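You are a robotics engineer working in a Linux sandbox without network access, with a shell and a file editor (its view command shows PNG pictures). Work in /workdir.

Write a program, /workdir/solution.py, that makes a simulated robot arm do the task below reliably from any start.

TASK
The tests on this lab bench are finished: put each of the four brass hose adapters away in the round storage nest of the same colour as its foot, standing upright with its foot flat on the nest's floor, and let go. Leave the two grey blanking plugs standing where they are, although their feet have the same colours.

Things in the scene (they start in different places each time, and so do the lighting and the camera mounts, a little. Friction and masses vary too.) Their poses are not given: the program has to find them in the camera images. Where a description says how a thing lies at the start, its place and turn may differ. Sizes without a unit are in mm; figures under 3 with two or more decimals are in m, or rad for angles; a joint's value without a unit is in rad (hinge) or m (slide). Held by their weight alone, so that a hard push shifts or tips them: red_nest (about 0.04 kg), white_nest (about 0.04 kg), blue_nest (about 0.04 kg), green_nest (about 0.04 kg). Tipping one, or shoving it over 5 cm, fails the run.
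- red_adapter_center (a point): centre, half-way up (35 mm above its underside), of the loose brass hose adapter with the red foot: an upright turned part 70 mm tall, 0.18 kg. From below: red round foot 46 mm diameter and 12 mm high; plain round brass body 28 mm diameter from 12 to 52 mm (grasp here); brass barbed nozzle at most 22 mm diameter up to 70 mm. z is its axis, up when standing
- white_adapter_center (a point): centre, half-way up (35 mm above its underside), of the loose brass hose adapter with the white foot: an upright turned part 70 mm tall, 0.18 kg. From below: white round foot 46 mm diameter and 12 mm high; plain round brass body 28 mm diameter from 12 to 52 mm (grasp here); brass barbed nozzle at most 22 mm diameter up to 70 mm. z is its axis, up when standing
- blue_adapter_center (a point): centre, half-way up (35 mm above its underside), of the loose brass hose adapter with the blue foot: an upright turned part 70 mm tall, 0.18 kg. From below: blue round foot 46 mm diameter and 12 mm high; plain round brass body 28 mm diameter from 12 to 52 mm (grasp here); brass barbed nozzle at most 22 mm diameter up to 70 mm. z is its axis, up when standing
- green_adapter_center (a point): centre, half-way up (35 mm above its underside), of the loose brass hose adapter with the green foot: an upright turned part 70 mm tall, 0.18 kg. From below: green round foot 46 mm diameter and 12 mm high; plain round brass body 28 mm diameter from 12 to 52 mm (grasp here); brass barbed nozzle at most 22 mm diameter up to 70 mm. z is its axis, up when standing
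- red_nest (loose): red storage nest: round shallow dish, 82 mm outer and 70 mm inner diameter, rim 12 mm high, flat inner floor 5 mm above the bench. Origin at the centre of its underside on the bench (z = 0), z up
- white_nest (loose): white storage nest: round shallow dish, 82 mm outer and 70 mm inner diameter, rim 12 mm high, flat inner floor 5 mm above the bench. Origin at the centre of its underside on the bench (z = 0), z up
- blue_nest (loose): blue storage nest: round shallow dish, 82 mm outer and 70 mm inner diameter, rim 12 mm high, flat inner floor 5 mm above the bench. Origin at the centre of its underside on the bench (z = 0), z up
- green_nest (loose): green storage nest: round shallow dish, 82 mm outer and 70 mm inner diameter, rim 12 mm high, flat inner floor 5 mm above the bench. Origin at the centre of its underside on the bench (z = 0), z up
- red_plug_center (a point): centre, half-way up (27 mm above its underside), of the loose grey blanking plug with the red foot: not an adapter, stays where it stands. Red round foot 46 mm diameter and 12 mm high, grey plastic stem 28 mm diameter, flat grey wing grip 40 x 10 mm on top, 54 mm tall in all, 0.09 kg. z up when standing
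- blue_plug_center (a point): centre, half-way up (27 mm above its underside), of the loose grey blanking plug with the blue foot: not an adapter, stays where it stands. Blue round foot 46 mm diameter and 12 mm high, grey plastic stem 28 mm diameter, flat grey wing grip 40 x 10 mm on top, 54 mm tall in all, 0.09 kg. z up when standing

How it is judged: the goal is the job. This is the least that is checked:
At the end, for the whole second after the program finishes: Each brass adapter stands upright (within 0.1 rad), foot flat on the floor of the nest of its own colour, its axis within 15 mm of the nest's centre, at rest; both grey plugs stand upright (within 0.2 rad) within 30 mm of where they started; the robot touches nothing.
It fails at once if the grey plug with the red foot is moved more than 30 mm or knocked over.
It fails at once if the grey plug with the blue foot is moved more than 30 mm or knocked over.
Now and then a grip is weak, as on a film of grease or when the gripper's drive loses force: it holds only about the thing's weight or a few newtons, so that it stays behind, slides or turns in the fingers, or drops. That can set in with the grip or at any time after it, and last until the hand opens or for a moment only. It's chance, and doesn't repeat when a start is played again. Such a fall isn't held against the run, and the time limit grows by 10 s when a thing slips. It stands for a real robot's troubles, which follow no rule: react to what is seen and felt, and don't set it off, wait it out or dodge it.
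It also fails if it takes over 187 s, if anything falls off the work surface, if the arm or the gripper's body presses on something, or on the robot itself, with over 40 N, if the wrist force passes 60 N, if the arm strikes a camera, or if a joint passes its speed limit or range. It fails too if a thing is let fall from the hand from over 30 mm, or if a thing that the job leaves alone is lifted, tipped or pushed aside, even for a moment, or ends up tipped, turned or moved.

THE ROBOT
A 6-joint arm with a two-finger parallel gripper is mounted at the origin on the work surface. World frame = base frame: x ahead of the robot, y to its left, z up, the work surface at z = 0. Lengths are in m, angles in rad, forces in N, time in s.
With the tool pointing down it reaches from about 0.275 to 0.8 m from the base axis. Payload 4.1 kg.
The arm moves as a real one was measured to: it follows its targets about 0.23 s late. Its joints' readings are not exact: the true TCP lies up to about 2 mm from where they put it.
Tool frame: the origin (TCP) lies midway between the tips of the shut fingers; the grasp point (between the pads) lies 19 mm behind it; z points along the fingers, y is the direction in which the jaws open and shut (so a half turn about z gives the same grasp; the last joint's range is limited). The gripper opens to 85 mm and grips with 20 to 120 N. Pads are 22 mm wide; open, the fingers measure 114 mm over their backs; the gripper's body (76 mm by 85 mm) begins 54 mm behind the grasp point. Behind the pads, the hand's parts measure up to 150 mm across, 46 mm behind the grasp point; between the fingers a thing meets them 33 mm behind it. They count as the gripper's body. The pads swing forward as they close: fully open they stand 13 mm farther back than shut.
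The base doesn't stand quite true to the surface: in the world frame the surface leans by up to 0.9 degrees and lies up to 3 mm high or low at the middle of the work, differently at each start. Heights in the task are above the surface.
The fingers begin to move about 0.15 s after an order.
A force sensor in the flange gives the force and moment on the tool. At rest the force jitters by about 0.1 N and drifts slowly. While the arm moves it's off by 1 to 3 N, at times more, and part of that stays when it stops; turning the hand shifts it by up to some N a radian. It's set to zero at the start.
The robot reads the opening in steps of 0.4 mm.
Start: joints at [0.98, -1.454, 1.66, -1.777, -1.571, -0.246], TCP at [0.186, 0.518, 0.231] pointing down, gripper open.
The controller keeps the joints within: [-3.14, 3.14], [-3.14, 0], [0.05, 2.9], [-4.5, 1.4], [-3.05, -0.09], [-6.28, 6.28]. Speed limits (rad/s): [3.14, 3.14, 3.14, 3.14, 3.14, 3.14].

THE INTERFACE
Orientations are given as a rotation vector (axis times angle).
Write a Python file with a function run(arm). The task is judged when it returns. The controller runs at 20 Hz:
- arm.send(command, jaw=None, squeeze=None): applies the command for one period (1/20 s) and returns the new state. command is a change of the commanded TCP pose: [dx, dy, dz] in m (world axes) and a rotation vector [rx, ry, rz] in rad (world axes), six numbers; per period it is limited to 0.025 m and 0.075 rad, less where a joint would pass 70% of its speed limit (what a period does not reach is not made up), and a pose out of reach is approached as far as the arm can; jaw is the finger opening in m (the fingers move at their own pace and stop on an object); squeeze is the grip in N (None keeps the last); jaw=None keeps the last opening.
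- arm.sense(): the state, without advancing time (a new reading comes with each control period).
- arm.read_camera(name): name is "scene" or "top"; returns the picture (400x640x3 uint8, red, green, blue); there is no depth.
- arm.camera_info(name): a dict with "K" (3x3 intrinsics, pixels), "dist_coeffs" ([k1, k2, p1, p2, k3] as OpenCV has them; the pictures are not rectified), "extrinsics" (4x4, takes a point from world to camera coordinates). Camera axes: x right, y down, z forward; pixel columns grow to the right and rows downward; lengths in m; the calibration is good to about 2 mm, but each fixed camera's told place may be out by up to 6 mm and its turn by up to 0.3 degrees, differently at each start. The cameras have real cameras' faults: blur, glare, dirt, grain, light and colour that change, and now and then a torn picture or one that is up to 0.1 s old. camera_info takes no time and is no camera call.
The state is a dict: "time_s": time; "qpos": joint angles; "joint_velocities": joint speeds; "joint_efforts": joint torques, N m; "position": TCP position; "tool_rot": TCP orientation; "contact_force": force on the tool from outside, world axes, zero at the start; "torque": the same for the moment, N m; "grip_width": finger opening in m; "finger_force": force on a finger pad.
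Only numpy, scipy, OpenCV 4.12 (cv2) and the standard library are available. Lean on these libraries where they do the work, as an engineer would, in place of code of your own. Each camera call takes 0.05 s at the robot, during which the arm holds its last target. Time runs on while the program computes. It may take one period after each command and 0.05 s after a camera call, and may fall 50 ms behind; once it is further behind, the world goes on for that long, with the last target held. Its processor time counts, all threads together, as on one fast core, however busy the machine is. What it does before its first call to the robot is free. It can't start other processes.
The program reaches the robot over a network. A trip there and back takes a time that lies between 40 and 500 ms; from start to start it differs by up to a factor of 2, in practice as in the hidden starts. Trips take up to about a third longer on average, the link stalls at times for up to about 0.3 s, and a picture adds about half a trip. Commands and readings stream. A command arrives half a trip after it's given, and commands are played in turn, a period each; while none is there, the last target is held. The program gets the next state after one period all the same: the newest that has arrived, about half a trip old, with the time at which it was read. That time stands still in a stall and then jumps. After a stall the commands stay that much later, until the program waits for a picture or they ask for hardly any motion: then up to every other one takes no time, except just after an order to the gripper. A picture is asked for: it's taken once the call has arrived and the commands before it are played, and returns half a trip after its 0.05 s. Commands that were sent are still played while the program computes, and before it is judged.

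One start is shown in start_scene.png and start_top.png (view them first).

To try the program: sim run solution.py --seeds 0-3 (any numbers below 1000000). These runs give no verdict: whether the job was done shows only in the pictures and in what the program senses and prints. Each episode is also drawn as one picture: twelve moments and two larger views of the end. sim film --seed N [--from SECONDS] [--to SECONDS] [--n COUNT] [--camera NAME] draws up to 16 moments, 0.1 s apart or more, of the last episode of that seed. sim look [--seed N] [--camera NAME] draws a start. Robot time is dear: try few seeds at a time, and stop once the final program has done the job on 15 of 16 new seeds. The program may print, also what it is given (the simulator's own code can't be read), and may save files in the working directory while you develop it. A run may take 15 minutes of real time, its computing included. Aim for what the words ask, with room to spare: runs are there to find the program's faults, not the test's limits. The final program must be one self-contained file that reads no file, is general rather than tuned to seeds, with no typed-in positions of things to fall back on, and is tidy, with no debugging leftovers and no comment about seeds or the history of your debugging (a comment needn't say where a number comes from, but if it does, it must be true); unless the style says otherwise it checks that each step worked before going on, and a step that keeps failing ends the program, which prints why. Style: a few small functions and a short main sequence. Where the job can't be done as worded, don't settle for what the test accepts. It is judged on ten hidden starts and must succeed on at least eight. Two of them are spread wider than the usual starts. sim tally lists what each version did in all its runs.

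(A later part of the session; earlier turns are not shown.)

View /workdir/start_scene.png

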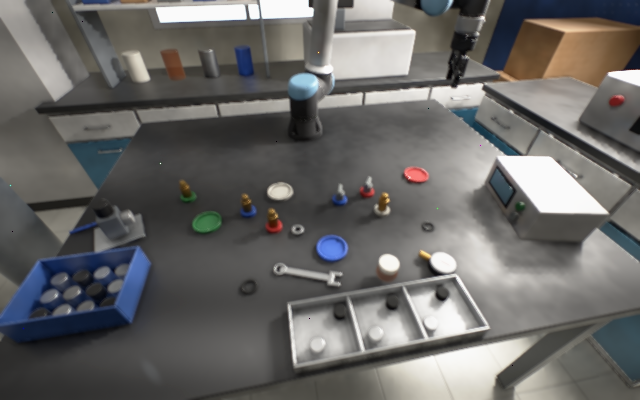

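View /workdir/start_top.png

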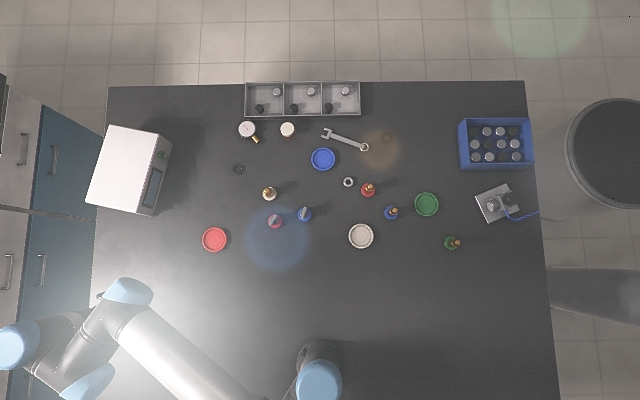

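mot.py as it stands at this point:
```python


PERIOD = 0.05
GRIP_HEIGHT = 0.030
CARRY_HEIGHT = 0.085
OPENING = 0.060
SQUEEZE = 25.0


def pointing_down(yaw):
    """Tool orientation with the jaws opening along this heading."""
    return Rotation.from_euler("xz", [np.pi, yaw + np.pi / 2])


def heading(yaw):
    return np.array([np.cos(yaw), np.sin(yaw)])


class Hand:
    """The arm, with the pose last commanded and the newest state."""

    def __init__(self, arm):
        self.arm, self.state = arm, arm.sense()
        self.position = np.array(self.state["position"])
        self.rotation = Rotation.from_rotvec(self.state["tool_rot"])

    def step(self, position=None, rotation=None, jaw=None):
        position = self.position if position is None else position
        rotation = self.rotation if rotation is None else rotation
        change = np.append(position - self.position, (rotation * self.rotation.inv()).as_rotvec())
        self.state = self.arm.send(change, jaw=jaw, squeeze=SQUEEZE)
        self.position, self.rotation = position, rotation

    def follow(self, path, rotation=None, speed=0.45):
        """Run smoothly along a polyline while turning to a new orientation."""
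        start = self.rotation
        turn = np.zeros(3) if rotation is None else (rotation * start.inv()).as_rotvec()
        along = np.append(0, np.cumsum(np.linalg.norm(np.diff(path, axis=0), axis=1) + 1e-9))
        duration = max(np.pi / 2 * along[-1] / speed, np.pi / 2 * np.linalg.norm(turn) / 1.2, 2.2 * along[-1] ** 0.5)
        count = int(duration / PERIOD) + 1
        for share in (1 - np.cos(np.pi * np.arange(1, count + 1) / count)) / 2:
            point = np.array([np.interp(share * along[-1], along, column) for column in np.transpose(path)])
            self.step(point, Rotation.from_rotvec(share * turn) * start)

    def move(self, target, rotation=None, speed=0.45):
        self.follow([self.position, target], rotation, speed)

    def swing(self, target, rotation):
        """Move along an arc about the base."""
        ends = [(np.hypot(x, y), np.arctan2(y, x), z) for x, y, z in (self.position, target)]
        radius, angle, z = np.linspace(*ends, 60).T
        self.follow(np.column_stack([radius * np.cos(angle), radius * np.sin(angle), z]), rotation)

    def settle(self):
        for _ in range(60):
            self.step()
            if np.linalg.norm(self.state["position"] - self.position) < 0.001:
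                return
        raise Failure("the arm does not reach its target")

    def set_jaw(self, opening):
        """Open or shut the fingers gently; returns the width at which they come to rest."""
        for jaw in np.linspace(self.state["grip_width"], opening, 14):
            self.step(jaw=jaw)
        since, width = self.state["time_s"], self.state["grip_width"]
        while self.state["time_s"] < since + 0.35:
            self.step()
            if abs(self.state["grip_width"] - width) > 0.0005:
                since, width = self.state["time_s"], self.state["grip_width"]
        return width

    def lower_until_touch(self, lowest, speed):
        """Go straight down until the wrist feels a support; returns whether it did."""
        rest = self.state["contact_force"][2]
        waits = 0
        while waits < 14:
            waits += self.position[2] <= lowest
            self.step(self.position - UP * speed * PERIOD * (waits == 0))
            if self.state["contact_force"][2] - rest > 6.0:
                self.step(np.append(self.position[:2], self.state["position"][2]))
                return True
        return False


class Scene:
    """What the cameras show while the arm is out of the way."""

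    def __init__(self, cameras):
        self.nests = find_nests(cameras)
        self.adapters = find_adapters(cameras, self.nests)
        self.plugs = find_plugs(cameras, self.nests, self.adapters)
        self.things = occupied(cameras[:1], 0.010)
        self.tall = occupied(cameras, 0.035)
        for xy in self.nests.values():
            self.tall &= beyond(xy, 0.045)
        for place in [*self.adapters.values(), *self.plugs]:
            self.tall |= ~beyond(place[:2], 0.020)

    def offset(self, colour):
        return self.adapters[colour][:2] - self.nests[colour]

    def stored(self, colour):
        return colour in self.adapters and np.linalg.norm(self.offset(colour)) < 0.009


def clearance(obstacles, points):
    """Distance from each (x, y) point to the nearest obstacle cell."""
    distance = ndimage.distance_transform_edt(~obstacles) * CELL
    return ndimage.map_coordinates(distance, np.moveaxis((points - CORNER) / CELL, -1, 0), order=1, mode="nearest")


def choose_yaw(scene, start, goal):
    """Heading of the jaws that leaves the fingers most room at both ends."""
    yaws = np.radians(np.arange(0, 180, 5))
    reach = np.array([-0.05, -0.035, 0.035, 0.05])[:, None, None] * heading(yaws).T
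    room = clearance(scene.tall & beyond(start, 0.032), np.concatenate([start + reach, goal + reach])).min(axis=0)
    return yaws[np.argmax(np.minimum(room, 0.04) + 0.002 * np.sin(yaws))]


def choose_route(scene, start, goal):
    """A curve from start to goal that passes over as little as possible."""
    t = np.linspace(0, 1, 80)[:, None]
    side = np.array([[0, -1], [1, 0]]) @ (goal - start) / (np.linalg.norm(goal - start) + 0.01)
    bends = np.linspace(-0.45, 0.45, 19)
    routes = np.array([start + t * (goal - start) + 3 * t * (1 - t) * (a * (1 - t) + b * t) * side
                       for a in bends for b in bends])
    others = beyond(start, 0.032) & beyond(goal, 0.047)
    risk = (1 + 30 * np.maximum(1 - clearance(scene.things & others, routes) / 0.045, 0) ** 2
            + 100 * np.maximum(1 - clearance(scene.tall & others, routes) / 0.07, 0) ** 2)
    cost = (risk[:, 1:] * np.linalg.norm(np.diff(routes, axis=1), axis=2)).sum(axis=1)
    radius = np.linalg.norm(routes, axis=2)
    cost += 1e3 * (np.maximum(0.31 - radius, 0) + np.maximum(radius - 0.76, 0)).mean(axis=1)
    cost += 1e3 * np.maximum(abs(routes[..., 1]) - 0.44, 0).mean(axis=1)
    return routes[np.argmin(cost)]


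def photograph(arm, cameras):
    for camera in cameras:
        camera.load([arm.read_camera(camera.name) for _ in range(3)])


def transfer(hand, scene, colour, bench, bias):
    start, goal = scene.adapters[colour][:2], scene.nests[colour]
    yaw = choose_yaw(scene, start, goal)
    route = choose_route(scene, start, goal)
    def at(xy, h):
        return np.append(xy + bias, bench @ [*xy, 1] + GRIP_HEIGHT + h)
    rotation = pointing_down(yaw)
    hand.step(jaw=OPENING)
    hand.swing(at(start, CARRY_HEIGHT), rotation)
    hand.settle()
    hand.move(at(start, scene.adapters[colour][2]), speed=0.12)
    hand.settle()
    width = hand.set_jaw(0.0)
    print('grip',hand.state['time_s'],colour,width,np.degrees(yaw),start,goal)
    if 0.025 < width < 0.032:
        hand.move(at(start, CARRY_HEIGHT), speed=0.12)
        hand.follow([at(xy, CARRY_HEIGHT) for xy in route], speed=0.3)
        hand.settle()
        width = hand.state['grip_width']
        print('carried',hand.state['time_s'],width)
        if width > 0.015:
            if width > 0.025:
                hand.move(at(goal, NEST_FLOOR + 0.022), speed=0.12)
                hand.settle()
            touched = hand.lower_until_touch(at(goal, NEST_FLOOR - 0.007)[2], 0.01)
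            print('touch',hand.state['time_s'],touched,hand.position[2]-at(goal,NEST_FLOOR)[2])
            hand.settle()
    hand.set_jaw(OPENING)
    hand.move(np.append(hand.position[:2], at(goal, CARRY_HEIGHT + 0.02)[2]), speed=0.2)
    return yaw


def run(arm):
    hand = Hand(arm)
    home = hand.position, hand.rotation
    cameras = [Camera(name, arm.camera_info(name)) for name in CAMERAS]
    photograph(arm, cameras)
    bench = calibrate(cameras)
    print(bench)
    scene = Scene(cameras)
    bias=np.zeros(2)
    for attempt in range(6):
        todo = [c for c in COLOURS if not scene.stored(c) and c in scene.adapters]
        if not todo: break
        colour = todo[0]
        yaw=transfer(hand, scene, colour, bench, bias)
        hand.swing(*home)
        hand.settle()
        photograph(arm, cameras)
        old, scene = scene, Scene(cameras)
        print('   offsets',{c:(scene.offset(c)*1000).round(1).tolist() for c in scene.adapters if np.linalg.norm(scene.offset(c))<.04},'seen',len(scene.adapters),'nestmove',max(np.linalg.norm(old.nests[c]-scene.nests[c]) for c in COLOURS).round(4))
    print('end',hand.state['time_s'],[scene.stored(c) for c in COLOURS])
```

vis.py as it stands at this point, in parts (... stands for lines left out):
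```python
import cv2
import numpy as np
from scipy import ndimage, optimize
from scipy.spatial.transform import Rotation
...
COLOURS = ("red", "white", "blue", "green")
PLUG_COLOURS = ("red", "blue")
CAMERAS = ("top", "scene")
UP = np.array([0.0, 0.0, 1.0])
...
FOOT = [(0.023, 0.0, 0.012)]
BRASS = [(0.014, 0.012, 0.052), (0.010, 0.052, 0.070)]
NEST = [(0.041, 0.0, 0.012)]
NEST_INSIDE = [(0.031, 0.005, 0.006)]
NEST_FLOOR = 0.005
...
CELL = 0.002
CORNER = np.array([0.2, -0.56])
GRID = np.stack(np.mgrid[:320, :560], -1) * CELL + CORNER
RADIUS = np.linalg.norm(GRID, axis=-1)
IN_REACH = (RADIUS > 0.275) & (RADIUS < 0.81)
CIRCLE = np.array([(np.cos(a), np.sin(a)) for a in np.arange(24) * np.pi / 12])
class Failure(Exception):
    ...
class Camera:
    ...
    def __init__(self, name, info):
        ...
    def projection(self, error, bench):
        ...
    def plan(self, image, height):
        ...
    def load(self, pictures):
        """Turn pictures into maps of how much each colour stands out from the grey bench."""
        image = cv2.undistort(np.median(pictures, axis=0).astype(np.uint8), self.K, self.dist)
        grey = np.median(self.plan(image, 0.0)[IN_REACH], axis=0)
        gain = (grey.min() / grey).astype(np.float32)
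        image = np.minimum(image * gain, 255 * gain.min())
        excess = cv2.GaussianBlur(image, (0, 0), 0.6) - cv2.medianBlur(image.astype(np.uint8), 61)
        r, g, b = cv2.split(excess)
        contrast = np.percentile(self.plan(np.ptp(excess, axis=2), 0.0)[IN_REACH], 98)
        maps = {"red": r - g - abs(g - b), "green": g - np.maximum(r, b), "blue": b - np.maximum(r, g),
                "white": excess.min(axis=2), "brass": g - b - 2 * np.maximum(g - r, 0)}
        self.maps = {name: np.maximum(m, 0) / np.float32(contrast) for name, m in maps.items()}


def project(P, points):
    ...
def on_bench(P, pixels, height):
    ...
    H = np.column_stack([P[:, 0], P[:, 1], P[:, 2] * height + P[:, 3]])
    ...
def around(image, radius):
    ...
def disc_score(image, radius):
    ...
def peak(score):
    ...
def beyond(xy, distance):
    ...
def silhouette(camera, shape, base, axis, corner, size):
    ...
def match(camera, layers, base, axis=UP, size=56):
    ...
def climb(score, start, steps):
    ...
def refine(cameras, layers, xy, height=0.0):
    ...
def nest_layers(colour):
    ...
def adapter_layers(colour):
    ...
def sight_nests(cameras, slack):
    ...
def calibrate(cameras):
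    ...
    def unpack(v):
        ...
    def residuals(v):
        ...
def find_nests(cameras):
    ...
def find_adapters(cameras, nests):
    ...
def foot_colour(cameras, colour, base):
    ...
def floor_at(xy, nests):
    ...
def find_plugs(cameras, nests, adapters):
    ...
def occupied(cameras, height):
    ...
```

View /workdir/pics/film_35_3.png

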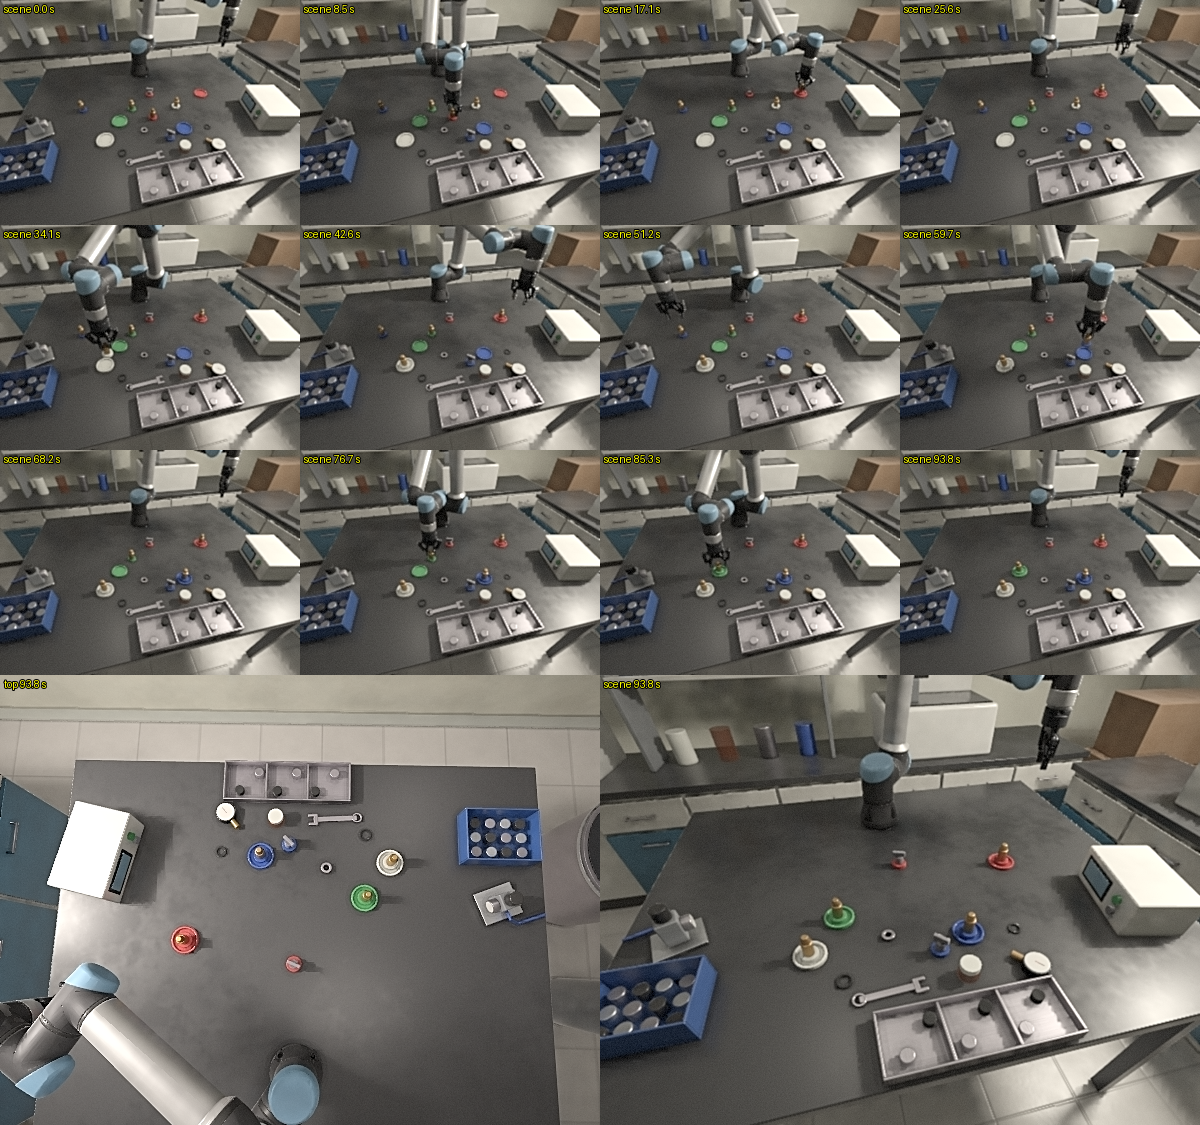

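```bash
cd /workdir; python3 - <<'E'
s=open('mot.py').read()
a=s.index('    def lower_until_touch');b=s.index('class Scene')
s=s[:a]+'''    def touch_down(self, expected):
        """Go straight down until the wrist feels a support; returns whether it did.

        The arm is stiff and the link slow, so the command stays a bounded distance below the
        last reading. That bounds the force however late the reading is."""
        lowest = expected - 0.007
        rest = np.median([self.step()["contact_force"][2] for _ in range(4)])
        felt = 0
        for _ in range(600):
            z = self.state["position"][2]
            felt = felt + 1 if self.state["contact_force"][2] - rest > 3.0 else 0
            lead = 0.0 if felt else 0.002 if z > expected + 0.004 else 0.0012
            self.step(np.append(self.position[:2], max(z - lead, self.position[2] - 0.0003)))
            if felt == 3 or z < lowest:
                return felt > 0
        raise Failure("the arm does not go down")


'''+s[b:]
s=s.replace("        self.position, self.rotation = position, rotation\n","        self.position, self.rotation = position, rotation\n        return self.state\n")
s=s.replace("    return routes[np.argmin(cost)]","    route = routes[np.argmin(cost)]\n    return route, 0.06 if clearance(scene.tall & others, route).min() > 0.035 else 0.115")
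s=s.replace("    route = choose_route(scene, start, goal)","    route, height = choose_route(scene, start, goal)")
a=s.index("        hand.move(at(start, CARRY_HEIGHT), speed");b=s.index("        width = hand.state['grip")
s=s[:a]+'''        hand.move(at(start, height), speed=0.12)
        hand.settle()
        print('lifted',height,hand.state['grip_width'])
        if hand.state['grip_width']>0.012:
            hand.follow([at(xy, height) for xy in route], speed=0.3)
            hand.settle()
'''+s[b:]
s=s.replace('''            if width > 0.025:
                hand.move(at(goal, NEST_FLOOR + 0.022), speed=0.12)
                hand.settle()
            touched = hand.lower_until_touch(at(goal, NEST_FLOOR - 0.007)[2], 0.01)''','''            hand.move(at(goal, NEST_FLOOR + (0.023 if width > 0.025 else 0.043)), speed=0.12)
            hand.settle()
            touched = hand.touch_down(at(goal, NEST_FLOOR)[2])''').replace('range(6)','range(8)')
open('mot.py','w').write(s)
E
cat vis.py mot.py wrap.py > dev.py; time sim run dev.py --seeds 4-11
```

```text
seed 4: ran (107.19 s, 5.29 s of it while the program computed)
  peaks (forces smoothed over 0.04 s; joint_speed as a share of its limit): {'wrist_N': 15.2, 'joint_speed': 0.61}
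  printed:
    LOG r015423
    [-0.00530749  0.00320784  0.00397125]
    grip 9.7333 red 0.02716 90.0 [0.56433923 0.16518671] [0.44775729 0.01144104]
    lifted 0.06 0.02716
    carried 12.9167 0.02716
    touch 19.9167 True 0.0010587811728503746
       offsets {'red': [-0.0, 1.4]} seen 4 nestmove 0.0004
    grip 34.475 white 0.02716 90.0 [0.54522766 0.03977252] [ 0.52529235 -0.21979699]
    lifted 0.06 0.02716
    carried 38.0833 0.02716
    touch 44.725 True 0.0017885108029890295
       offsets {'red': [-0.2, 1.5], 'white': [-2.7, -0.4]} seen 4 nestmove 0.0004
    grip 59.6833 blue 0.02716 90.0 [0.40996887 0.24437823] [ 0.63384527 -0.04233421]
    lifted 0.06 0.02716
    carried 63.575 0.02716
    touch 70.2833 True 0.0014392397927511652
       offsets {'red': [0.3, 1.4], 'white': [-2.7, -0.7], 'blue': [-3.4, 1.1]} seen 4 nestmove 0.0005
    grip 85.6667 green 0.02716 29.999999999999996 [ 0.64512622 -0.21380518] [0.49190934 0.30217982]
    lifted 0.06 0.02716
    carried 90.4667 0.02716
    touch 98.6167 True -0.0026093900698507186
       offsets {'red': [-0.1, 1.3], 'white': [-2.7, -0.5], 'blue': [-3.3, 1.4], 'green': [-1.6, -0.2]} seen 4 nestmove 0.0007
    end 103.0583 [np.True_, np.True_, np.True_, np.True_]
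seed 5: ran (106.54 s, 4.83 s of it while the program computed)
  peaks (forces smoothed over 0.04 s; joint_speed as a share of its limit): {'wrist_N': 12.08, 'joint_speed': 0.6}
  printed:
    LOG r018115
    [1.59610211e-05 1.48093641e-02 2.33109988e-04]
    grip 10.0333 red 0.02716 90.0 [ 0.53077773 -0.10355612] [0.65626186 0.05823992]
    lifted 0.06 0.02716
    carried 13.1833 0.02716
    touch 20.4333 True 9.324549349089273e-05
       offsets {'red': [-0.0, -0.9]} seen 4 nestmove 0.0005
    grip 34.1417 white 0.02716 20.0 [0.42622656 0.09439453] [0.51087907 0.21168288]
    lifted 0.06 0.02716
    carried 37.1417 0.02716
    touch 44.7917 True 0.00014347389162838037
       offsets {'red': [-0.6, -0.8], 'white': [0.4, -1.0]} seen 4 nestmove 0.0004
    grip 58.4583 blue 0.02716 90.0 [0.37381219 0.22988318] [0.49927644 0.03591522]
    lifted 0.06 0.02716
    carried 61.75 0.02716
    touch 69.0417 True 0.0005475977613644684
       offsets {'red': [-0.4, -1.1], 'white': [0.4, -0.9], 'blue': [-1.3, -0.7]} seen 4 nestmove 0.0002
    grip 84.9167 green 0.02716 90.0 [ 0.56798279 -0.37985278] [ 0.53011011 -0.25483286]
    lifted 0.06 0.02716
    carried 87.7667 0.02716
    touch 95.6583 True -0.0004393351816629823
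       offsets {'red': [-0.2, -1.6], 'white': [0.5, -0.7], 'blue': [-1.3, -0.6], 'green': [-1.4, -2.1]} seen 4 nestmove 0.0006
    end 102.125 [np.True_, np.True_, np.True_, np.True_]
seed 6: ran (120.76 s, 5.44 s of it while the program computed)
  peaks (forces smoothed over 0.04 s; joint_speed as a share of its limit): {'wrist_N': 12.1, 'joint_speed': 0.63}
  printed:
    LOG r037580
    [-0.00802299  0.0016206   0.00454119]
    grip 11.3417 red 0.02716 125.00000000000001 [0.44705707 0.15434167] [ 0.61703612 -0.27772135]
    lifted 0.06 0.02716
    carried 16.6917 0.02716
    touch 24.7417 True -0.0001552698420527951
       offsets {'red': [0.3, -0.3]} seen 4 nestmove 0.0002
    grip 42.3917 white 0.02716 135.0 [ 0.47545239 -0.23564001] [0.55059668 0.38536727]
    lifted 0.06 0.02716
    carried 48.1083 0.02716
    touch 55.6583 True 0.0008806095966002042
       offsets {'red': [0.0, 0.2], 'white': [-1.0, -1.3]} seen 4 nestmove 0.0006
    grip 71.7083 blue 0.02716 90.0 [ 0.59967096 -0.01019031] [0.65165213 0.10615124]
    lifted 0.06 0.02716
    carried 74.6583 0.02716
    touch 82.9083 True 0.00024628295961878766
       offsets {'red': [0.3, 0.3], 'white': [-1.2, -1.2], 'blue': [-3.8, 2.3]} seen 4 nestmove 0.0005
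    grip 98.275 green 0.02716 90.0 [0.52506299 0.16403735] [ 0.49444067 -0.06455412]
    lifted 0.06 0.02716
    carried 101.8417 0.02716
    touch 110.275 True -0.00013568780594569452
       offsets {'red': [-0.2, -0.1], 'white': [-1.2, -1.2], 'blue': [-4.1, 2.1], 'green': [-0.8, -0.5]} seen 4 nestmove 0.0006
    end 115.925 [np.True_, np.True_, np.True_, np.True_]
seed 7: ran (126.46 s, 5.5 s of it while the program computed)
  peaks (forces smoothed over 0.04 s; joint_speed as a share of its limit): {'wrist_N': 12.46, 'joint_speed': 0.62}
  printed:
    LOG r019446
    [0.00099108 0.01190509 0.0004133 ]
    grip 11.65 red 0.02716 65.0 [ 0.66344128 -0.22450854] [ 0.57875806 -0.18088044]
    lifted 0.115 0.02716
    carried 16.6167 0.02716
    touch 26.2 True -0.0006794361539732979
       offsets {'red': [-0.2, -0.6]} seen 4 nestmove 0.0002
    grip 44.0167 white 0.02716 130.0 [ 0.47737305 -0.25608301] [0.5059319  0.19077163]
    lifted 0.06 0.02716
    carried 49.2417 0.02716
    touch 58.1083 True 0.00037956751796257293
       offsets {'red': [-0.2, -0.5], 'white': [-1.0, 1.3]} seen 4 nestmove 0.0002
    grip 74.9917 blue 0.02716 90.0 [0.62264661 0.15213312] [ 0.49842823 -0.08264907]
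    lifted 0.06 0.02716
    carried 78.8917 0.02716
    touch 88.2417 True -0.0009848702140651394
       offsets {'red': [-0.6, -0.5], 'white': [-1.0, 1.2], 'blue': [-4.0, 0.8]} seen 4 nestmove 0.0004
    grip 104.0417 green 0.027548 90.0 [ 0.56681854 -0.00280579] [ 0.68636621 -0.02877947]
    lifted 0.06 0.02716
    carried 107.1083 0.02716
    touch 115.2083 True 0.001215969077038609
       offsets {'red': [-0.5, -0.5], 'white': [-1.0, 1.3], 'blue': [-4.1, 0.7], 'green': [-1.7, 0.7]} seen 4 nestmove 0.0007
    end 121.1 [np.True_, np.True_, np.True_, np.True_]
seed 8: ran (119.59 s, 6.0 s of it while the program computed)
  peaks (forces smoothed over 0.04 s; joint_speed as a share of its limit): {'wrist_N': 16.33, 'joint_speed': 0.63}
  printed:
    LOG r048788
    [-0.00349007  0.00141173  0.00145169]
    grip 12.125 red 0.02716 150.0 [ 0.40291772 -0.25052002] [ 0.61444639 -0.36400691]
    lifted 0.06 0.02716
    carried 16.0333 0.02716
    touch 24.1333 True 0.0007030413773197672
       offsets {'red': [0.7, -1.4]} seen 4 nestmove 0.0005
    grip 41.25 white 0.02716 25.0 [0.65244922 0.18071094] [0.47705625 0.31951192]
    lifted 0.06 0.02716
    carried 44.9 0.02716
    touch 53.5917 True -0.00026914812053997067
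       offsets {'red': [0.4, -1.6], 'white': [1.9, 1.5]} seen 4 nestmove 0.0005
    grip 68.6833 blue 0.02716 105.00000000000001 [0.45830176 0.13848096] [0.6932889  0.03146861]
    lifted 0.06 0.02716
    carried 72.2333 0.02716
    touch 80.3167 True 0.0005460740596761118
       offsets {'red': [0.8, -1.5], 'white': [2.0, 1.6], 'blue': [-0.7, -1.6]} seen 4 nestmove 0.0009
    grip 96.8 green 0.02716 90.0 [ 0.58812915 -0.12626123] [ 0.4417295  -0.12217455]
    lifted 0.06 0.02716
    carried 99.8417 0.02716
    touch 108.5 True -2.7011596184352282e-05
       offsets {'red': [0.4, -1.3], 'white': [2.3, 1.5], 'blue': [-1.0, -1.5], 'green': [-1.1, -1.2]} seen 4 nestmove 0.0006
    end 114.2417 [np.True_, np.True_, np.True_, np.True_]
seed 9: ran (110.91 s, 4.46 s of it while the program computed)
  peaks (forces smoothed over 0.04 s; joint_speed as a share of its limit): {'wrist_N': 14.81, 'joint_speed': 0.57}
  printed:
    LOG r007790
    [-0.00231864  0.0025807   0.00223504]
    grip 10.0 red 0.026772 125.00000000000001 [0.48591553 0.18785059] [ 0.43422659 -0.03189294]
    lifted 0.06 0.026772
    carried 13.55 0.026772
    touch 20.5417 True 0.0020586029819547325
       offsets {'red': [-1.1, 0.1]} seen 4 nestmove 0.0005
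    grip 35.8583 white 0.02716 20.0 [0.5658125  0.03565625] [0.49894411 0.30957196]
    lifted 0.06 0.02716
    carried 39.55 0.02716
    touch 47.75 True -0.0014542810098778294
       offsets {'red': [-2.1, 0.5], 'white': [2.1, -1.6]} seen 4 nestmove 0.0005
    grip 61.9083 blue 0.02716 90.0 [ 0.57728833 -0.10584912] [0.68435845 0.04851345]
    lifted 0.115 0.02716
    carried 65.9083 0.02716
    touch 74.7667 True -0.001646429799017697
       offsets {'red': [-1.4, 0.4], 'white': [2.4, -1.9], 'blue': [-4.1, 2.6]} seen 4 nestmove 0.0004
    grip 90.0 green 0.02716 90.0 [ 0.4988844  -0.22812006] [ 0.6134244  -0.25204024]
    lifted 0.06 0.02716
    carried 92.8417 0.02716
    touch 100.35 True -0.00021701851233581898
       offsets {'red': [-0.9, 0.4], 'white': [1.6, -1.5], 'blue': [-4.3, 2.9], 'green': [-2.0, 2.7]} seen 4 nestmove 0.0005
    end 106.75 [np.True_, np.True_, np.True_, np.True_]
seed 10: ran (154.72 s, 6.78 s of it while the program computed)
  peaks (forces smoothed over 0.04 s; joint_speed as a share of its limit): {'wrist_N': 16.49, 'joint_speed': 0.61}
  printed:
    LOG r044830
    [-0.00377736  0.00635228  0.00252303]
    grip 10.025 red 0.02716 35.0 [ 0.43768262 -0.24580664] [0.37159891 0.21220206]
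    lifted 0.06 0.0
    carried 11.4333 0.0
       offsets {} seen 4 nestmove 0.0001
    grip 27.8667 red 0.02716 35.0 [ 0.43887231 -0.24497803] [0.37156267 0.21220582]
    lifted 0.06 0.02716
    carried 32.6583 0.02716
    touch 40.8667 True 7.577457776890284e-05
       offsets {'red': [2.3, 2.9]} seen 4 nestmove 0.0004
    grip 54.6417 white 0.02716 80.0 [0.41465442 0.09334015] [ 0.60493454 -0.25611414]
    lifted 0.06 0.02716
    carried 59.2 0.02716
    touch 67.2917 True -0.00024860478579923767
       offsets {'red': [2.1, 2.8], 'white': [-0.7, 1.8]} seen 4 nestmove 0.0002
    grip 83.4167 blue 0.02716 90.0 [0.56098962 0.22892163] [ 0.46061826 -0.00812524]
    lifted 0.06 0.02716
    carried 87.2417 0.02716
    touch 95.1333 True 0.0006014834388513024
       offsets {'red': [2.0, 3.1], 'white': [-0.6, 1.8], 'blue': [-4.1, 2.9]} seen 4 nestmove 0.0002
    grip 111.675 green 0.027936 80.0 [ 0.44552783 -0.38319995] [0.51447057 0.09774194]
    lifted 0.06 0.0
    carried 113.0833 0.0
       offsets {'red': [2.3, 2.9], 'white': [-0.6, 2.0], 'blue': [-3.9, 2.9]} seen 4 nestmove 0.0003
    grip 130.7833 green 0.02716 80.0 [ 0.44560663 -0.38213342] [0.51453216 0.09778049]
    lifted 0.06 0.02716
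    carried 136.3417 0.02716
    touch 144.675 True -0.0008268195582823434
       offsets {'red': [2.0, 2.8], 'white': [-0.6, 2.0], 'blue': [-4.2, 2.9], 'green': [2.7, 2.7]} seen 4 nestmove 0.0005
    end 149.9167 [np.True_, np.True_, np.True_, np.True_]
seed 11: ran (112.95 s, 5.83 s of it while the program computed)
  peaks (forces smoothed over 0.04 s; joint_speed as a share of its limit): {'wrist_N': 14.76, 'joint_speed': 0.6}
  printed:
    LOG r003668
    [ 0.00130754 -0.00120711 -0.00073514]
    grip 10.6083 red 0.026772 140.0 [0.4451145  0.06208447] [ 0.56155591 -0.37244242]
    lifted 0.115 0.026772
    carried 16.25 0.026772
    touch 22.85 True 0.0028462580766549783
       offsets {'red': [-0.8, 0.5]} seen 4 nestmove 0.0004
    grip 40.3167 white 0.02716 59.99999999999999 [ 0.39438399 -0.41736411] [ 0.41447729 -0.1427487 ]
    lifted 0.06 0.02716
    carried 44.1667 0.02716
    touch 51.9667 True -0.0012658119992288996
       offsets {'red': [-0.6, 0.5], 'white': [-2.8, -3.1]} seen 4 nestmove 0.0005
    grip 67.425 blue 0.02716 90.0 [ 0.568 -0.16 ] [0.53369861 0.18790497]
    lifted 0.06 0.02716
    carried 71.2833 0.02716
    touch 78.975 True -0.0014623741862981043
       offsets {'red': [-0.6, 0.9], 'white': [-1.4, -3.5], 'blue': [-1.4, 1.1]} seen 4 nestmove 0.0015
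    grip 93.0333 green 0.02716 85.0 [0.68748267 0.15147705] [0.56867389 0.05360597]
    lifted 0.06 0.02716
    carried 95.9167 0.02716
    touch 103.375 True -0.0005066247142379715
       offsets {'red': [-0.7, 0.8], 'white': [-2.1, -3.3], 'blue': [0.1, -0.5], 'green': [2.2, -0.7]} seen 4 nestmove 0.0024
    end 108.6333 [np.True_, np.True_, np.True_, np.True_]
seed 4 drawn, picture: /workdir/pics/film_43_4.png
seed 5 drawn, picture: /workdir/pics/film_43_5.png
seed 6 drawn, picture: /workdir/pics/film_43_6.png
seed 7 drawn, picture: /workdir/pics/film_43_7.png
seed 8 drawn, picture: /workdir/pics/film_43_8.png
seed 9 drawn, picture: /workdir/pics/film_43_9.png
seed 10 drawn, picture: /workdir/pics/film_43_10.png
seed 11 drawn, picture: /workdir/pics/film_43_11.png
8 run

real	8m28.077s
user	0m0.044s
sys	0m0.019s
```

```bash
cd /workdir; cat > t3.py <<'E'
from vis import *
import pickle,glob
rows=[]
for n in ['r037580','r007790','r003668','r044830']:
    L=pickle.load(open('logs/%s.pkl'%n,'rb'))
    cams=[Camera(c,L['info'][c]) for c in CAMERAS]
    P=[p[2] for p in L['pics']]
    cams[0].load(P[:3]);cams[1].load(P[3:6]);calibrate(cams)
    cams[0].load(P[-6:-3]);cams[1].load(P[-3:])
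    N=find_nests(cams);r=[];r2=[]
    for c,im in zip(cams,(P[-4],P[-1])):
        im=cv2.undistort(im,c.K,c.dist)
        for k in N:
            uv=tuple(project(c.P,np.append(N[k],0.02)))
            r.append(cv2.getRectSubPix(im,(40,40),uv))
            r2.append(np.dstack([np.clip(cv2.getRectSubPix(c.maps['brass'],(40,40),uv)**.5*200,0,255).astype('u1')]*3))
    rows+= [np.hstack(r),np.hstack(r2)]
cv2.imwrite('pics/o.png',cv2.resize(np.vstack(rows),None,fx=5,fy=5,interpolation=cv2.INTER_CUBIC)[...,::-1])
E
python3 t3.py
```

View /workdir/pics/o.png

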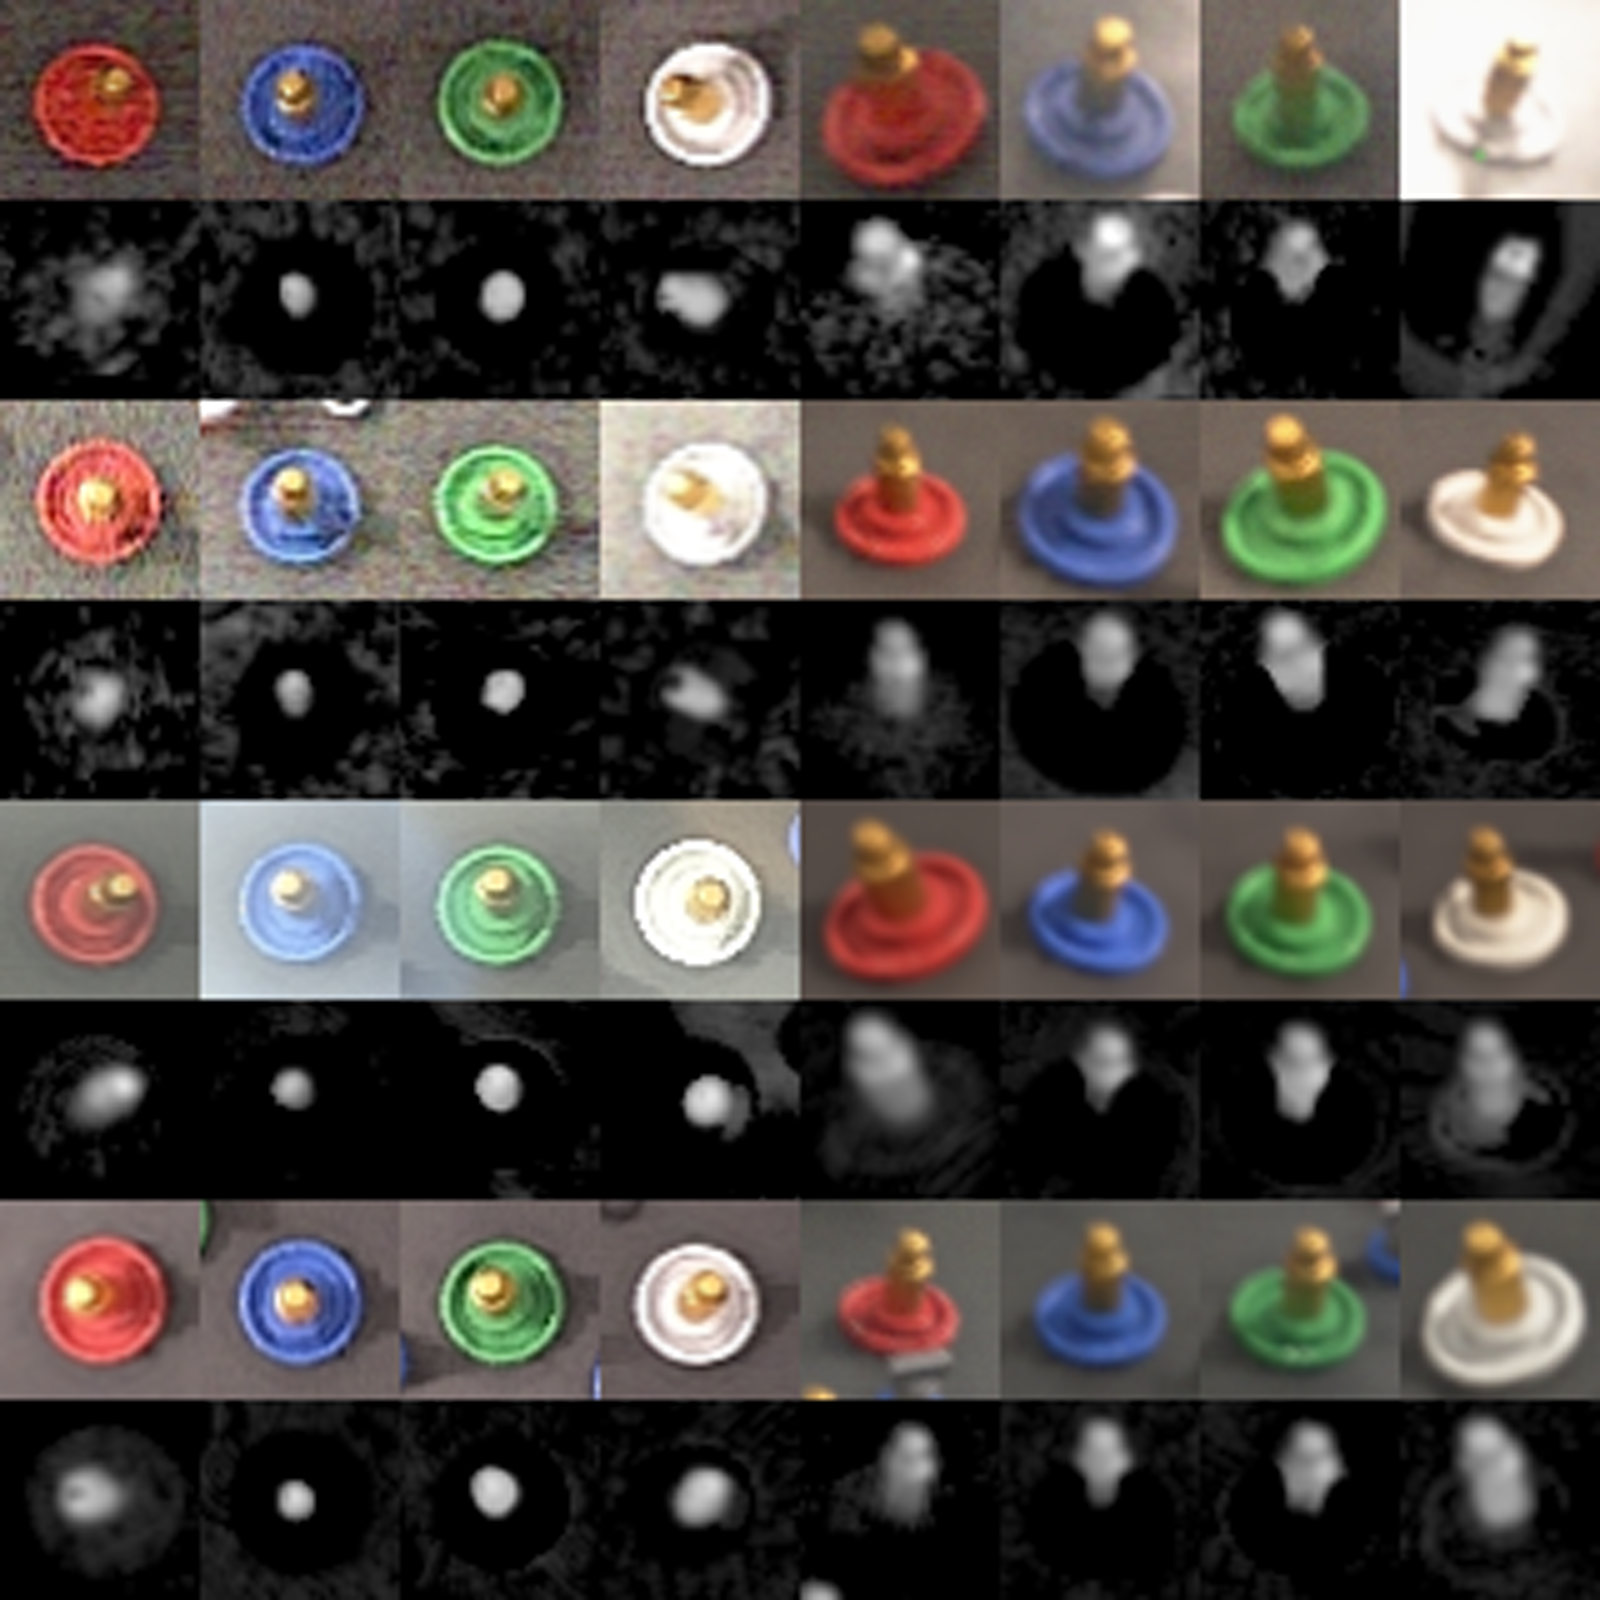

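```bash
cd /workdir; python3 - <<'E'
s=open('vis.py').read()
s=s.replace('''        contrast = np.perc''','''        self.tones = cv2.merge([r - g, (r + g) / 2 - b, LUM * (r + g + b) / 3])
        contrast = np.perc''')
s+='''
LUM=0.3
def fit(cameras, parts, fixed, start, steps):
    """parts(v) -> list of (shape, base, axis)"""
    size=48
    windows=[]
    for c in cameras:
        _, base, axis = parts(start)[0]
        corner = np.rint(project(c.P, base + 0.03 * axis)) - size // 2
        near = sum(silhouette(c, *p, corner, size) for p in parts(start))
        near = cv2.GaussianBlur(near, (0, 0), 2.5) > 0.06
        seen = cv2.getRectSubPix(c.tones, (size, size), tuple(corner + (size - 1) / 2))[near]
        windows.append((c, corner, near, seen, [silhouette(c, *p, corner, size)[near] for p in fixed]))
    def misfit(v):
        total=0
        for c, corner, near, seen, still in windows:
            layers = [np.ones(len(seen))]
            for mask in still + [silhouette(c, *p, corner, size)[near] for p in parts(v)]:
                layers = [l * (1 - mask) for l in layers] + [mask]
            A = np.column_stack(layers)
            r = seen - A @ np.linalg.lstsq(A, seen, rcond=1e-3)[0]
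            total += np.log((r**2).sum() / (len(seen) * seen.var(axis=0).sum()))
        return -total/len(windows)
    v, s = climb(misfit, start, steps)
    return v, 1-np.exp(-s)
'''
open('vis2.py','w').write(s)
E
cat > t4.py <<'E'
import vis2,sys
from vis2 import *
vis2.LUM=float(sys.argv[1])
import pickle,glob,time
R=[]
def parts(v,fl):
    ax=UP if len(v)==2 else np.append(v[2:],1)/np.linalg.norm(np.append(v[2:],1))
    b=np.append(v[:2],fl+.035)-.035*ax
    return [(FOOT,b,ax),(BRASS[:1],b,ax),(BRASS[1:],b,ax)]
for f in sorted(glob.glob('logs/*.pkl')):
    L=pickle.load(open(f,'rb'))
    cams=[Camera(c,L['info'][c]) for c in CAMERAS]
    P=[p[2] for p in L['pics']]
    cams[0].load(P[:3]);cams[1].load(P[3:6]);calibrate(cams)
    for st in (0,1):
        if st: cams[0].load(P[-6:-3]);cams[1].load(P[-3:])
        N=find_nests(cams);A=find_adapters(cams,N)
        for k,a in A.items():
            fx=[(NEST,np.append(n,0),UP) for n in N.values() if np.linalg.norm(n-a[:2])<.12]
            pf=lambda v:parts(v,a[2])
            t=time.process_time()
            v,q=fit(cams,pf,fx,a[:2],np.full(2,.003));t=time.process_time()-t
            s=[fit([c],pf,fx,a[:2],np.full(2,.003))[0] for c in cams]
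            v4,q4=fit(cams,pf,fx,np.append(v,[0,0]),np.array([.002,.002,.08,.08]))
            R.append([a[2]>0,COLOURS.index(k),*(v-a[:2])*1e3,*(s[0]-s[1])*1e3,*v4[2:]*57,q,t])
            if a[2]>0 and len(sys.argv)>2: print(f,k,((a[:2]-N[k])*1e3).round(1),((v-N[k])*1e3).round(1),(v4[2:]*57).round(1),round(q,2))
R=np.array(R);np.set_printoptions(suppress=True,precision=2,linewidth=150)
for st in (0,1):
    for k in range(4):
        r=R[(R[:,0]==st)&(R[:,1]==k)][:,2:];print(st,COLOURS[k],r.mean(0),r.std(0))
E
export OMP_NUM_THREADS=1 OPENBLAS_NUM_THREADS=1; python3 t4.py 0.3 v >a.txt & python3 t4.py 0.01 >b.txt & python3 t4.py 0.7 > c.txt; wait; cat a.txt b.txt c.txt
```

```text
logs/r003668.pkl red [-0.7  0.8] [-2.6  0.2] [-7.5 -0.4] 0.83
logs/r003668.pkl white [-2.1 -3.3] [-3.7 -2.8] [-4.3  4.2] 0.86
logs/r003668.pkl blue [ 0.1 -0.5] [ 0.  -2.4] [-1.8  1.4] 0.89
logs/r003668.pkl green [ 2.2 -0.7] [ 1.6 -1.6] [-0.4  2.7] 0.83
logs/r003942.pkl red [-0.7  2. ] [-3.5  1.6] [11.1  5.3] 0.88
logs/r003942.pkl white [0.2 3.3] [-0.8  3.1] [5.9 1. ] 0.85
logs/r003942.pkl blue [1.  0.9] [ 1.6 -2.5] [ 4.2 -6.5] 0.91
logs/r003942.pkl green [-0.6  3.4] [-1.5  3.2] [15.3 -1.7] 0.82
logs/r007790.pkl red [-0.9  0.4] [-2.3  1.6] [0.3 2.8] 0.86
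logs/r007790.pkl white [ 1.6 -1.5] [ 2.3 -0.8] [15.3 -5.1] 0.81
logs/r007790.pkl blue [-4.3  2.9] [-4.6  2.3] [-1.4  1.2] 0.87
logs/r007790.pkl green [-2.   2.7] [-1.9  3.1] [-2.2  5.2] 0.84
logs/r014322.pkl red [-0.1 -0.4] [-0.5 -0.9] [ 1.7 -0.9] 0.82
logs/r014322.pkl white [-0.1 -0.3] [-1.2 -0.8] [-3.5  1.9] 0.86
logs/r014322.pkl blue [-0.2 -0.4] [ 0.5 -2.1] [-4.7  2.8] 0.88
logs/r014322.pkl green [ 0.9 -1.5] [ 0. -1.] [-0.9  1.5] 0.9
logs/r015423.pkl red [-0.1  1.3] [-1.5  0.7] [ 0.2 17.1] 0.84
logs/r015423.pkl white [-2.7 -0.5] [-3.5 -0.5] [-3.4  1.9] 0.89
logs/r015423.pkl blue [-3.3  1.4] [-3.7  0.3] [-4.8  1.5] 0.89
logs/r015423.pkl green [-1.6 -0.2] [-1.7 -1.2] [-0.   3.2] 0.8
logs/r018115.pkl red [-0.2 -1.6] [-0.2 -0.2] [ 9.  -6.7] 0.83
logs/r018115.pkl white [ 0.5 -0.7] [-0.3 -1.1] [ 3.9 -0. ] 0.86
logs/r018115.pkl blue [-1.3 -0.6] [-1.4 -0.9] [-0.4 -0.2] 0.92
logs/r018115.pkl green [-1.4 -2.1] [-2.  -0.5] [-5.6  4.3] 0.81
logs/r019446.pkl red [-0.5 -0.5] [-2.9 -1.1] [-10.   15.2] 0.84
logs/r019446.pkl white [-1.   1.3] [-1.   1.3] [0.4 2.1] 0.81
logs/r019446.pkl blue [-4.1  0.7] [-4.  -0.6] [-4.   0.4] 0.91
logs/r019446.pkl green [-1.7  0.7] [-1.5  0.2] [-2.2 -0.4] 0.83
logs/r025511.pkl red [-0.3  4. ] [0.2 2.8] [-6.9  3.9] 0.83
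logs/r025511.pkl white [ 1.7 -0. ] [-0.4  0.1] [-3.   0.9] 0.87
logs/r025511.pkl blue [-1.1  0.8] [-0.8 -0.3] [-6.2 -1. ] 0.89
logs/r025511.pkl green [-3.6 -1.7] [-4.  -1.6] [-4.   1.5] 0.86
logs/r035811.pkl red [ 2.1 -0.6] [1.1 0.3] [ 7.4 -6.7] 0.83
logs/r035811.pkl white [-0.7  1.9] [-0.6  2.1] [-1.4  0.6] 0.86
logs/r035811.pkl blue [-2.7  3.2] [-3.5  2.6] [-1.9  0.3] 0.92
logs/r037580.pkl red [-0.2 -0.1] [ 1.7 -0.4] [10.2  1.1] 0.85
logs/r037580.pkl white [-1.2 -1.2] [-1.9 -2.9] [-4.1 -8.4] 0.69
logs/r037580.pkl blue [-4.1  2.1] [-4.6 -1.3] [-5.5 -2.2] 0.87
logs/r037580.pkl green [-0.8 -0.5] [-1.2 -0.8] [-0.5  1. ] 0.9
logs/r044830.pkl red [2.  2.8] [2.  3.2] [ 1.9 -1.9] 0.87
logs/r044830.pkl white [-0.6  2. ] [-2.  2.] [-3.3  2.9] 0.87
logs/r044830.pkl blue [-4.2  2.9] [-4.   1.6] [-1.5  2.1] 0.92
logs/r044830.pkl green [2.7 2.7] [3.2 2.3] [0.3 1.2] 0.83
logs/r048788.pkl red [ 0.4 -1.3] [ 0.1 -2.2] [-1.6  0.4] 0.9
logs/r048788.pkl white [2.3 1.5] [2.8 0.8] [-0.8  4.6] 0.77
logs/r048788.pkl blue [-1.  -1.5] [-1.  -2.7] [-6.7  1.1] 0.87
logs/r048788.pkl green [-1.1 -1.2] [-1.5 -0.9] [-0.6 -1.2] 0.89
0 red [-1.04  0.23 -0.7  -0.01  0.33  0.47  0.9   0.04] [0.87 0.83 1.4  1.15 1.22 1.56 0.03 0.01]
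0 white [-0.57  0.31 -1.08 -0.62 -0.88 -0.36  0.86  0.04] [0.55 0.41 1.49 1.23 1.44 1.59 0.06 0.01]
0 blue [-0.77 -0.72  0.63 -0.47  0.22 -0.44  0.88  0.05] [1.31 1.76 1.58 0.73 0.93 0.83 0.03 0.01]
0 green [-0.92  0.38 -0.86 -0.02  0.1  -0.48  0.87  0.04] [0.58 1.2  1.27 1.21 1.11 1.07 0.04 0.01]
1 red [-0.77 -0.1  -4.3   1.05  1.31  2.43  0.85  0.04] [1.26 0.84 3.69 2.   6.8  7.07 0.02 0.01]
1 white [-0.69 -0.16 -6.33  0.    0.14  0.54  0.83  0.04] [0.82 0.59 4.24 4.04 5.51 3.59 0.05 0.01]
1 blue [-0.03 -1.5  -2.39 -1.31 -2.89  0.09  0.9   0.04] [0.42 0.95 2.31 1.35 2.94 2.38 0.02 0.01]
1 green [-0.31 -0.06 -1.53  1.07 -0.08  1.58  0.85  0.04] [0.42 0.71 9.32 2.97 5.16 2.06 0.03 0.01]
0 red [-1.08  0.19 -0.8  -0.06  0.31  0.28  0.91  0.04] [0.91 0.84 1.38 1.19 1.22 1.53 0.03 0.01]
0 white [-1.28  0.03 -3.38 -1.6  -1.09  0.53  0.9   0.04] [0.86 0.83 5.47 3.71 1.2  1.62 0.05 0.01]
0 blue [-0.73 -0.85  0.7  -0.58  0.14 -0.57  0.9   0.04] [1.29 1.82 1.58 0.75 0.93 0.77 0.02 0.01]
0 green [-0.98  0.32 -0.91 -0.15 -0.3  -0.73  0.9   0.04] [0.56 1.26 1.23 1.44 1.16 1.3  0.03 0.01]
1 red [-0.93 -0.13 -3.92  0.87  1.39  2.    0.86  0.05] [1.38 0.87 3.84 2.08 6.75 7.15 0.02 0.01]
1 white [-1.08  0.04 -7.02  0.19 -0.82  0.68  0.88  0.05] [0.97 0.75 3.86 3.67 5.46 3.39 0.06 0.01]
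1 blue [-0.09 -1.63 -2.28 -1.44 -3.44 -0.07  0.91  0.04] [0.35 1.01 2.39 1.53 2.86 2.41 0.02 0.01]
1 green [-0.6  -0.15 -1.62  1.03  0.05  1.27  0.88  0.04] [0.45 0.83 9.46 2.98 7.85 2.37 0.03 0.01]
0 red [-0.98  0.39 -0.76  0.4   0.21  1.11  0.85  0.04] [0.81 0.85 1.47 1.2  1.54 1.5  0.04 0.01]
0 white [-0.37  0.56  1.56 -0.37 -1.07 -0.67  0.8   0.03] [0.68 0.59 1.4  0.72 1.34 1.48 0.06 0.01]
0 blue [-0.81 -0.45  0.65 -0.17  0.35  0.03  0.79  0.04] [1.36 1.76 1.62 0.92 1.14 1.09 0.05 0.01]
0 green [-0.83  0.74 -0.87  0.38  0.37  0.11  0.79  0.04] [0.67 1.14 1.56 1.23 1.53 0.86 0.05 0.01]
1 red [-0.53  0.28 -4.85  1.38  0.78  5.72  0.79  0.04] [0.99 0.79 3.67 1.82 6.85 7.76 0.03 0.01]
1 white [-0.55 -0.61 -4.98 -0.82 -0.33  2.29  0.76  0.04] [0.69 0.65 5.33 4.9  4.52 5.4  0.06 0.01]
1 blue [ 0.2  -1.27 -2.64 -0.93 -1.94  1.42  0.84  0.04] [0.29 0.84 2.4  1.48 4.12 3.21 0.03 0.01]
1 green [ 0.32 -0.01 -1.68  1.35  1.9   2.93  0.75  0.04] [0.8  0.66 9.16 2.69 4.92 3.81 0.04 0.01]
```

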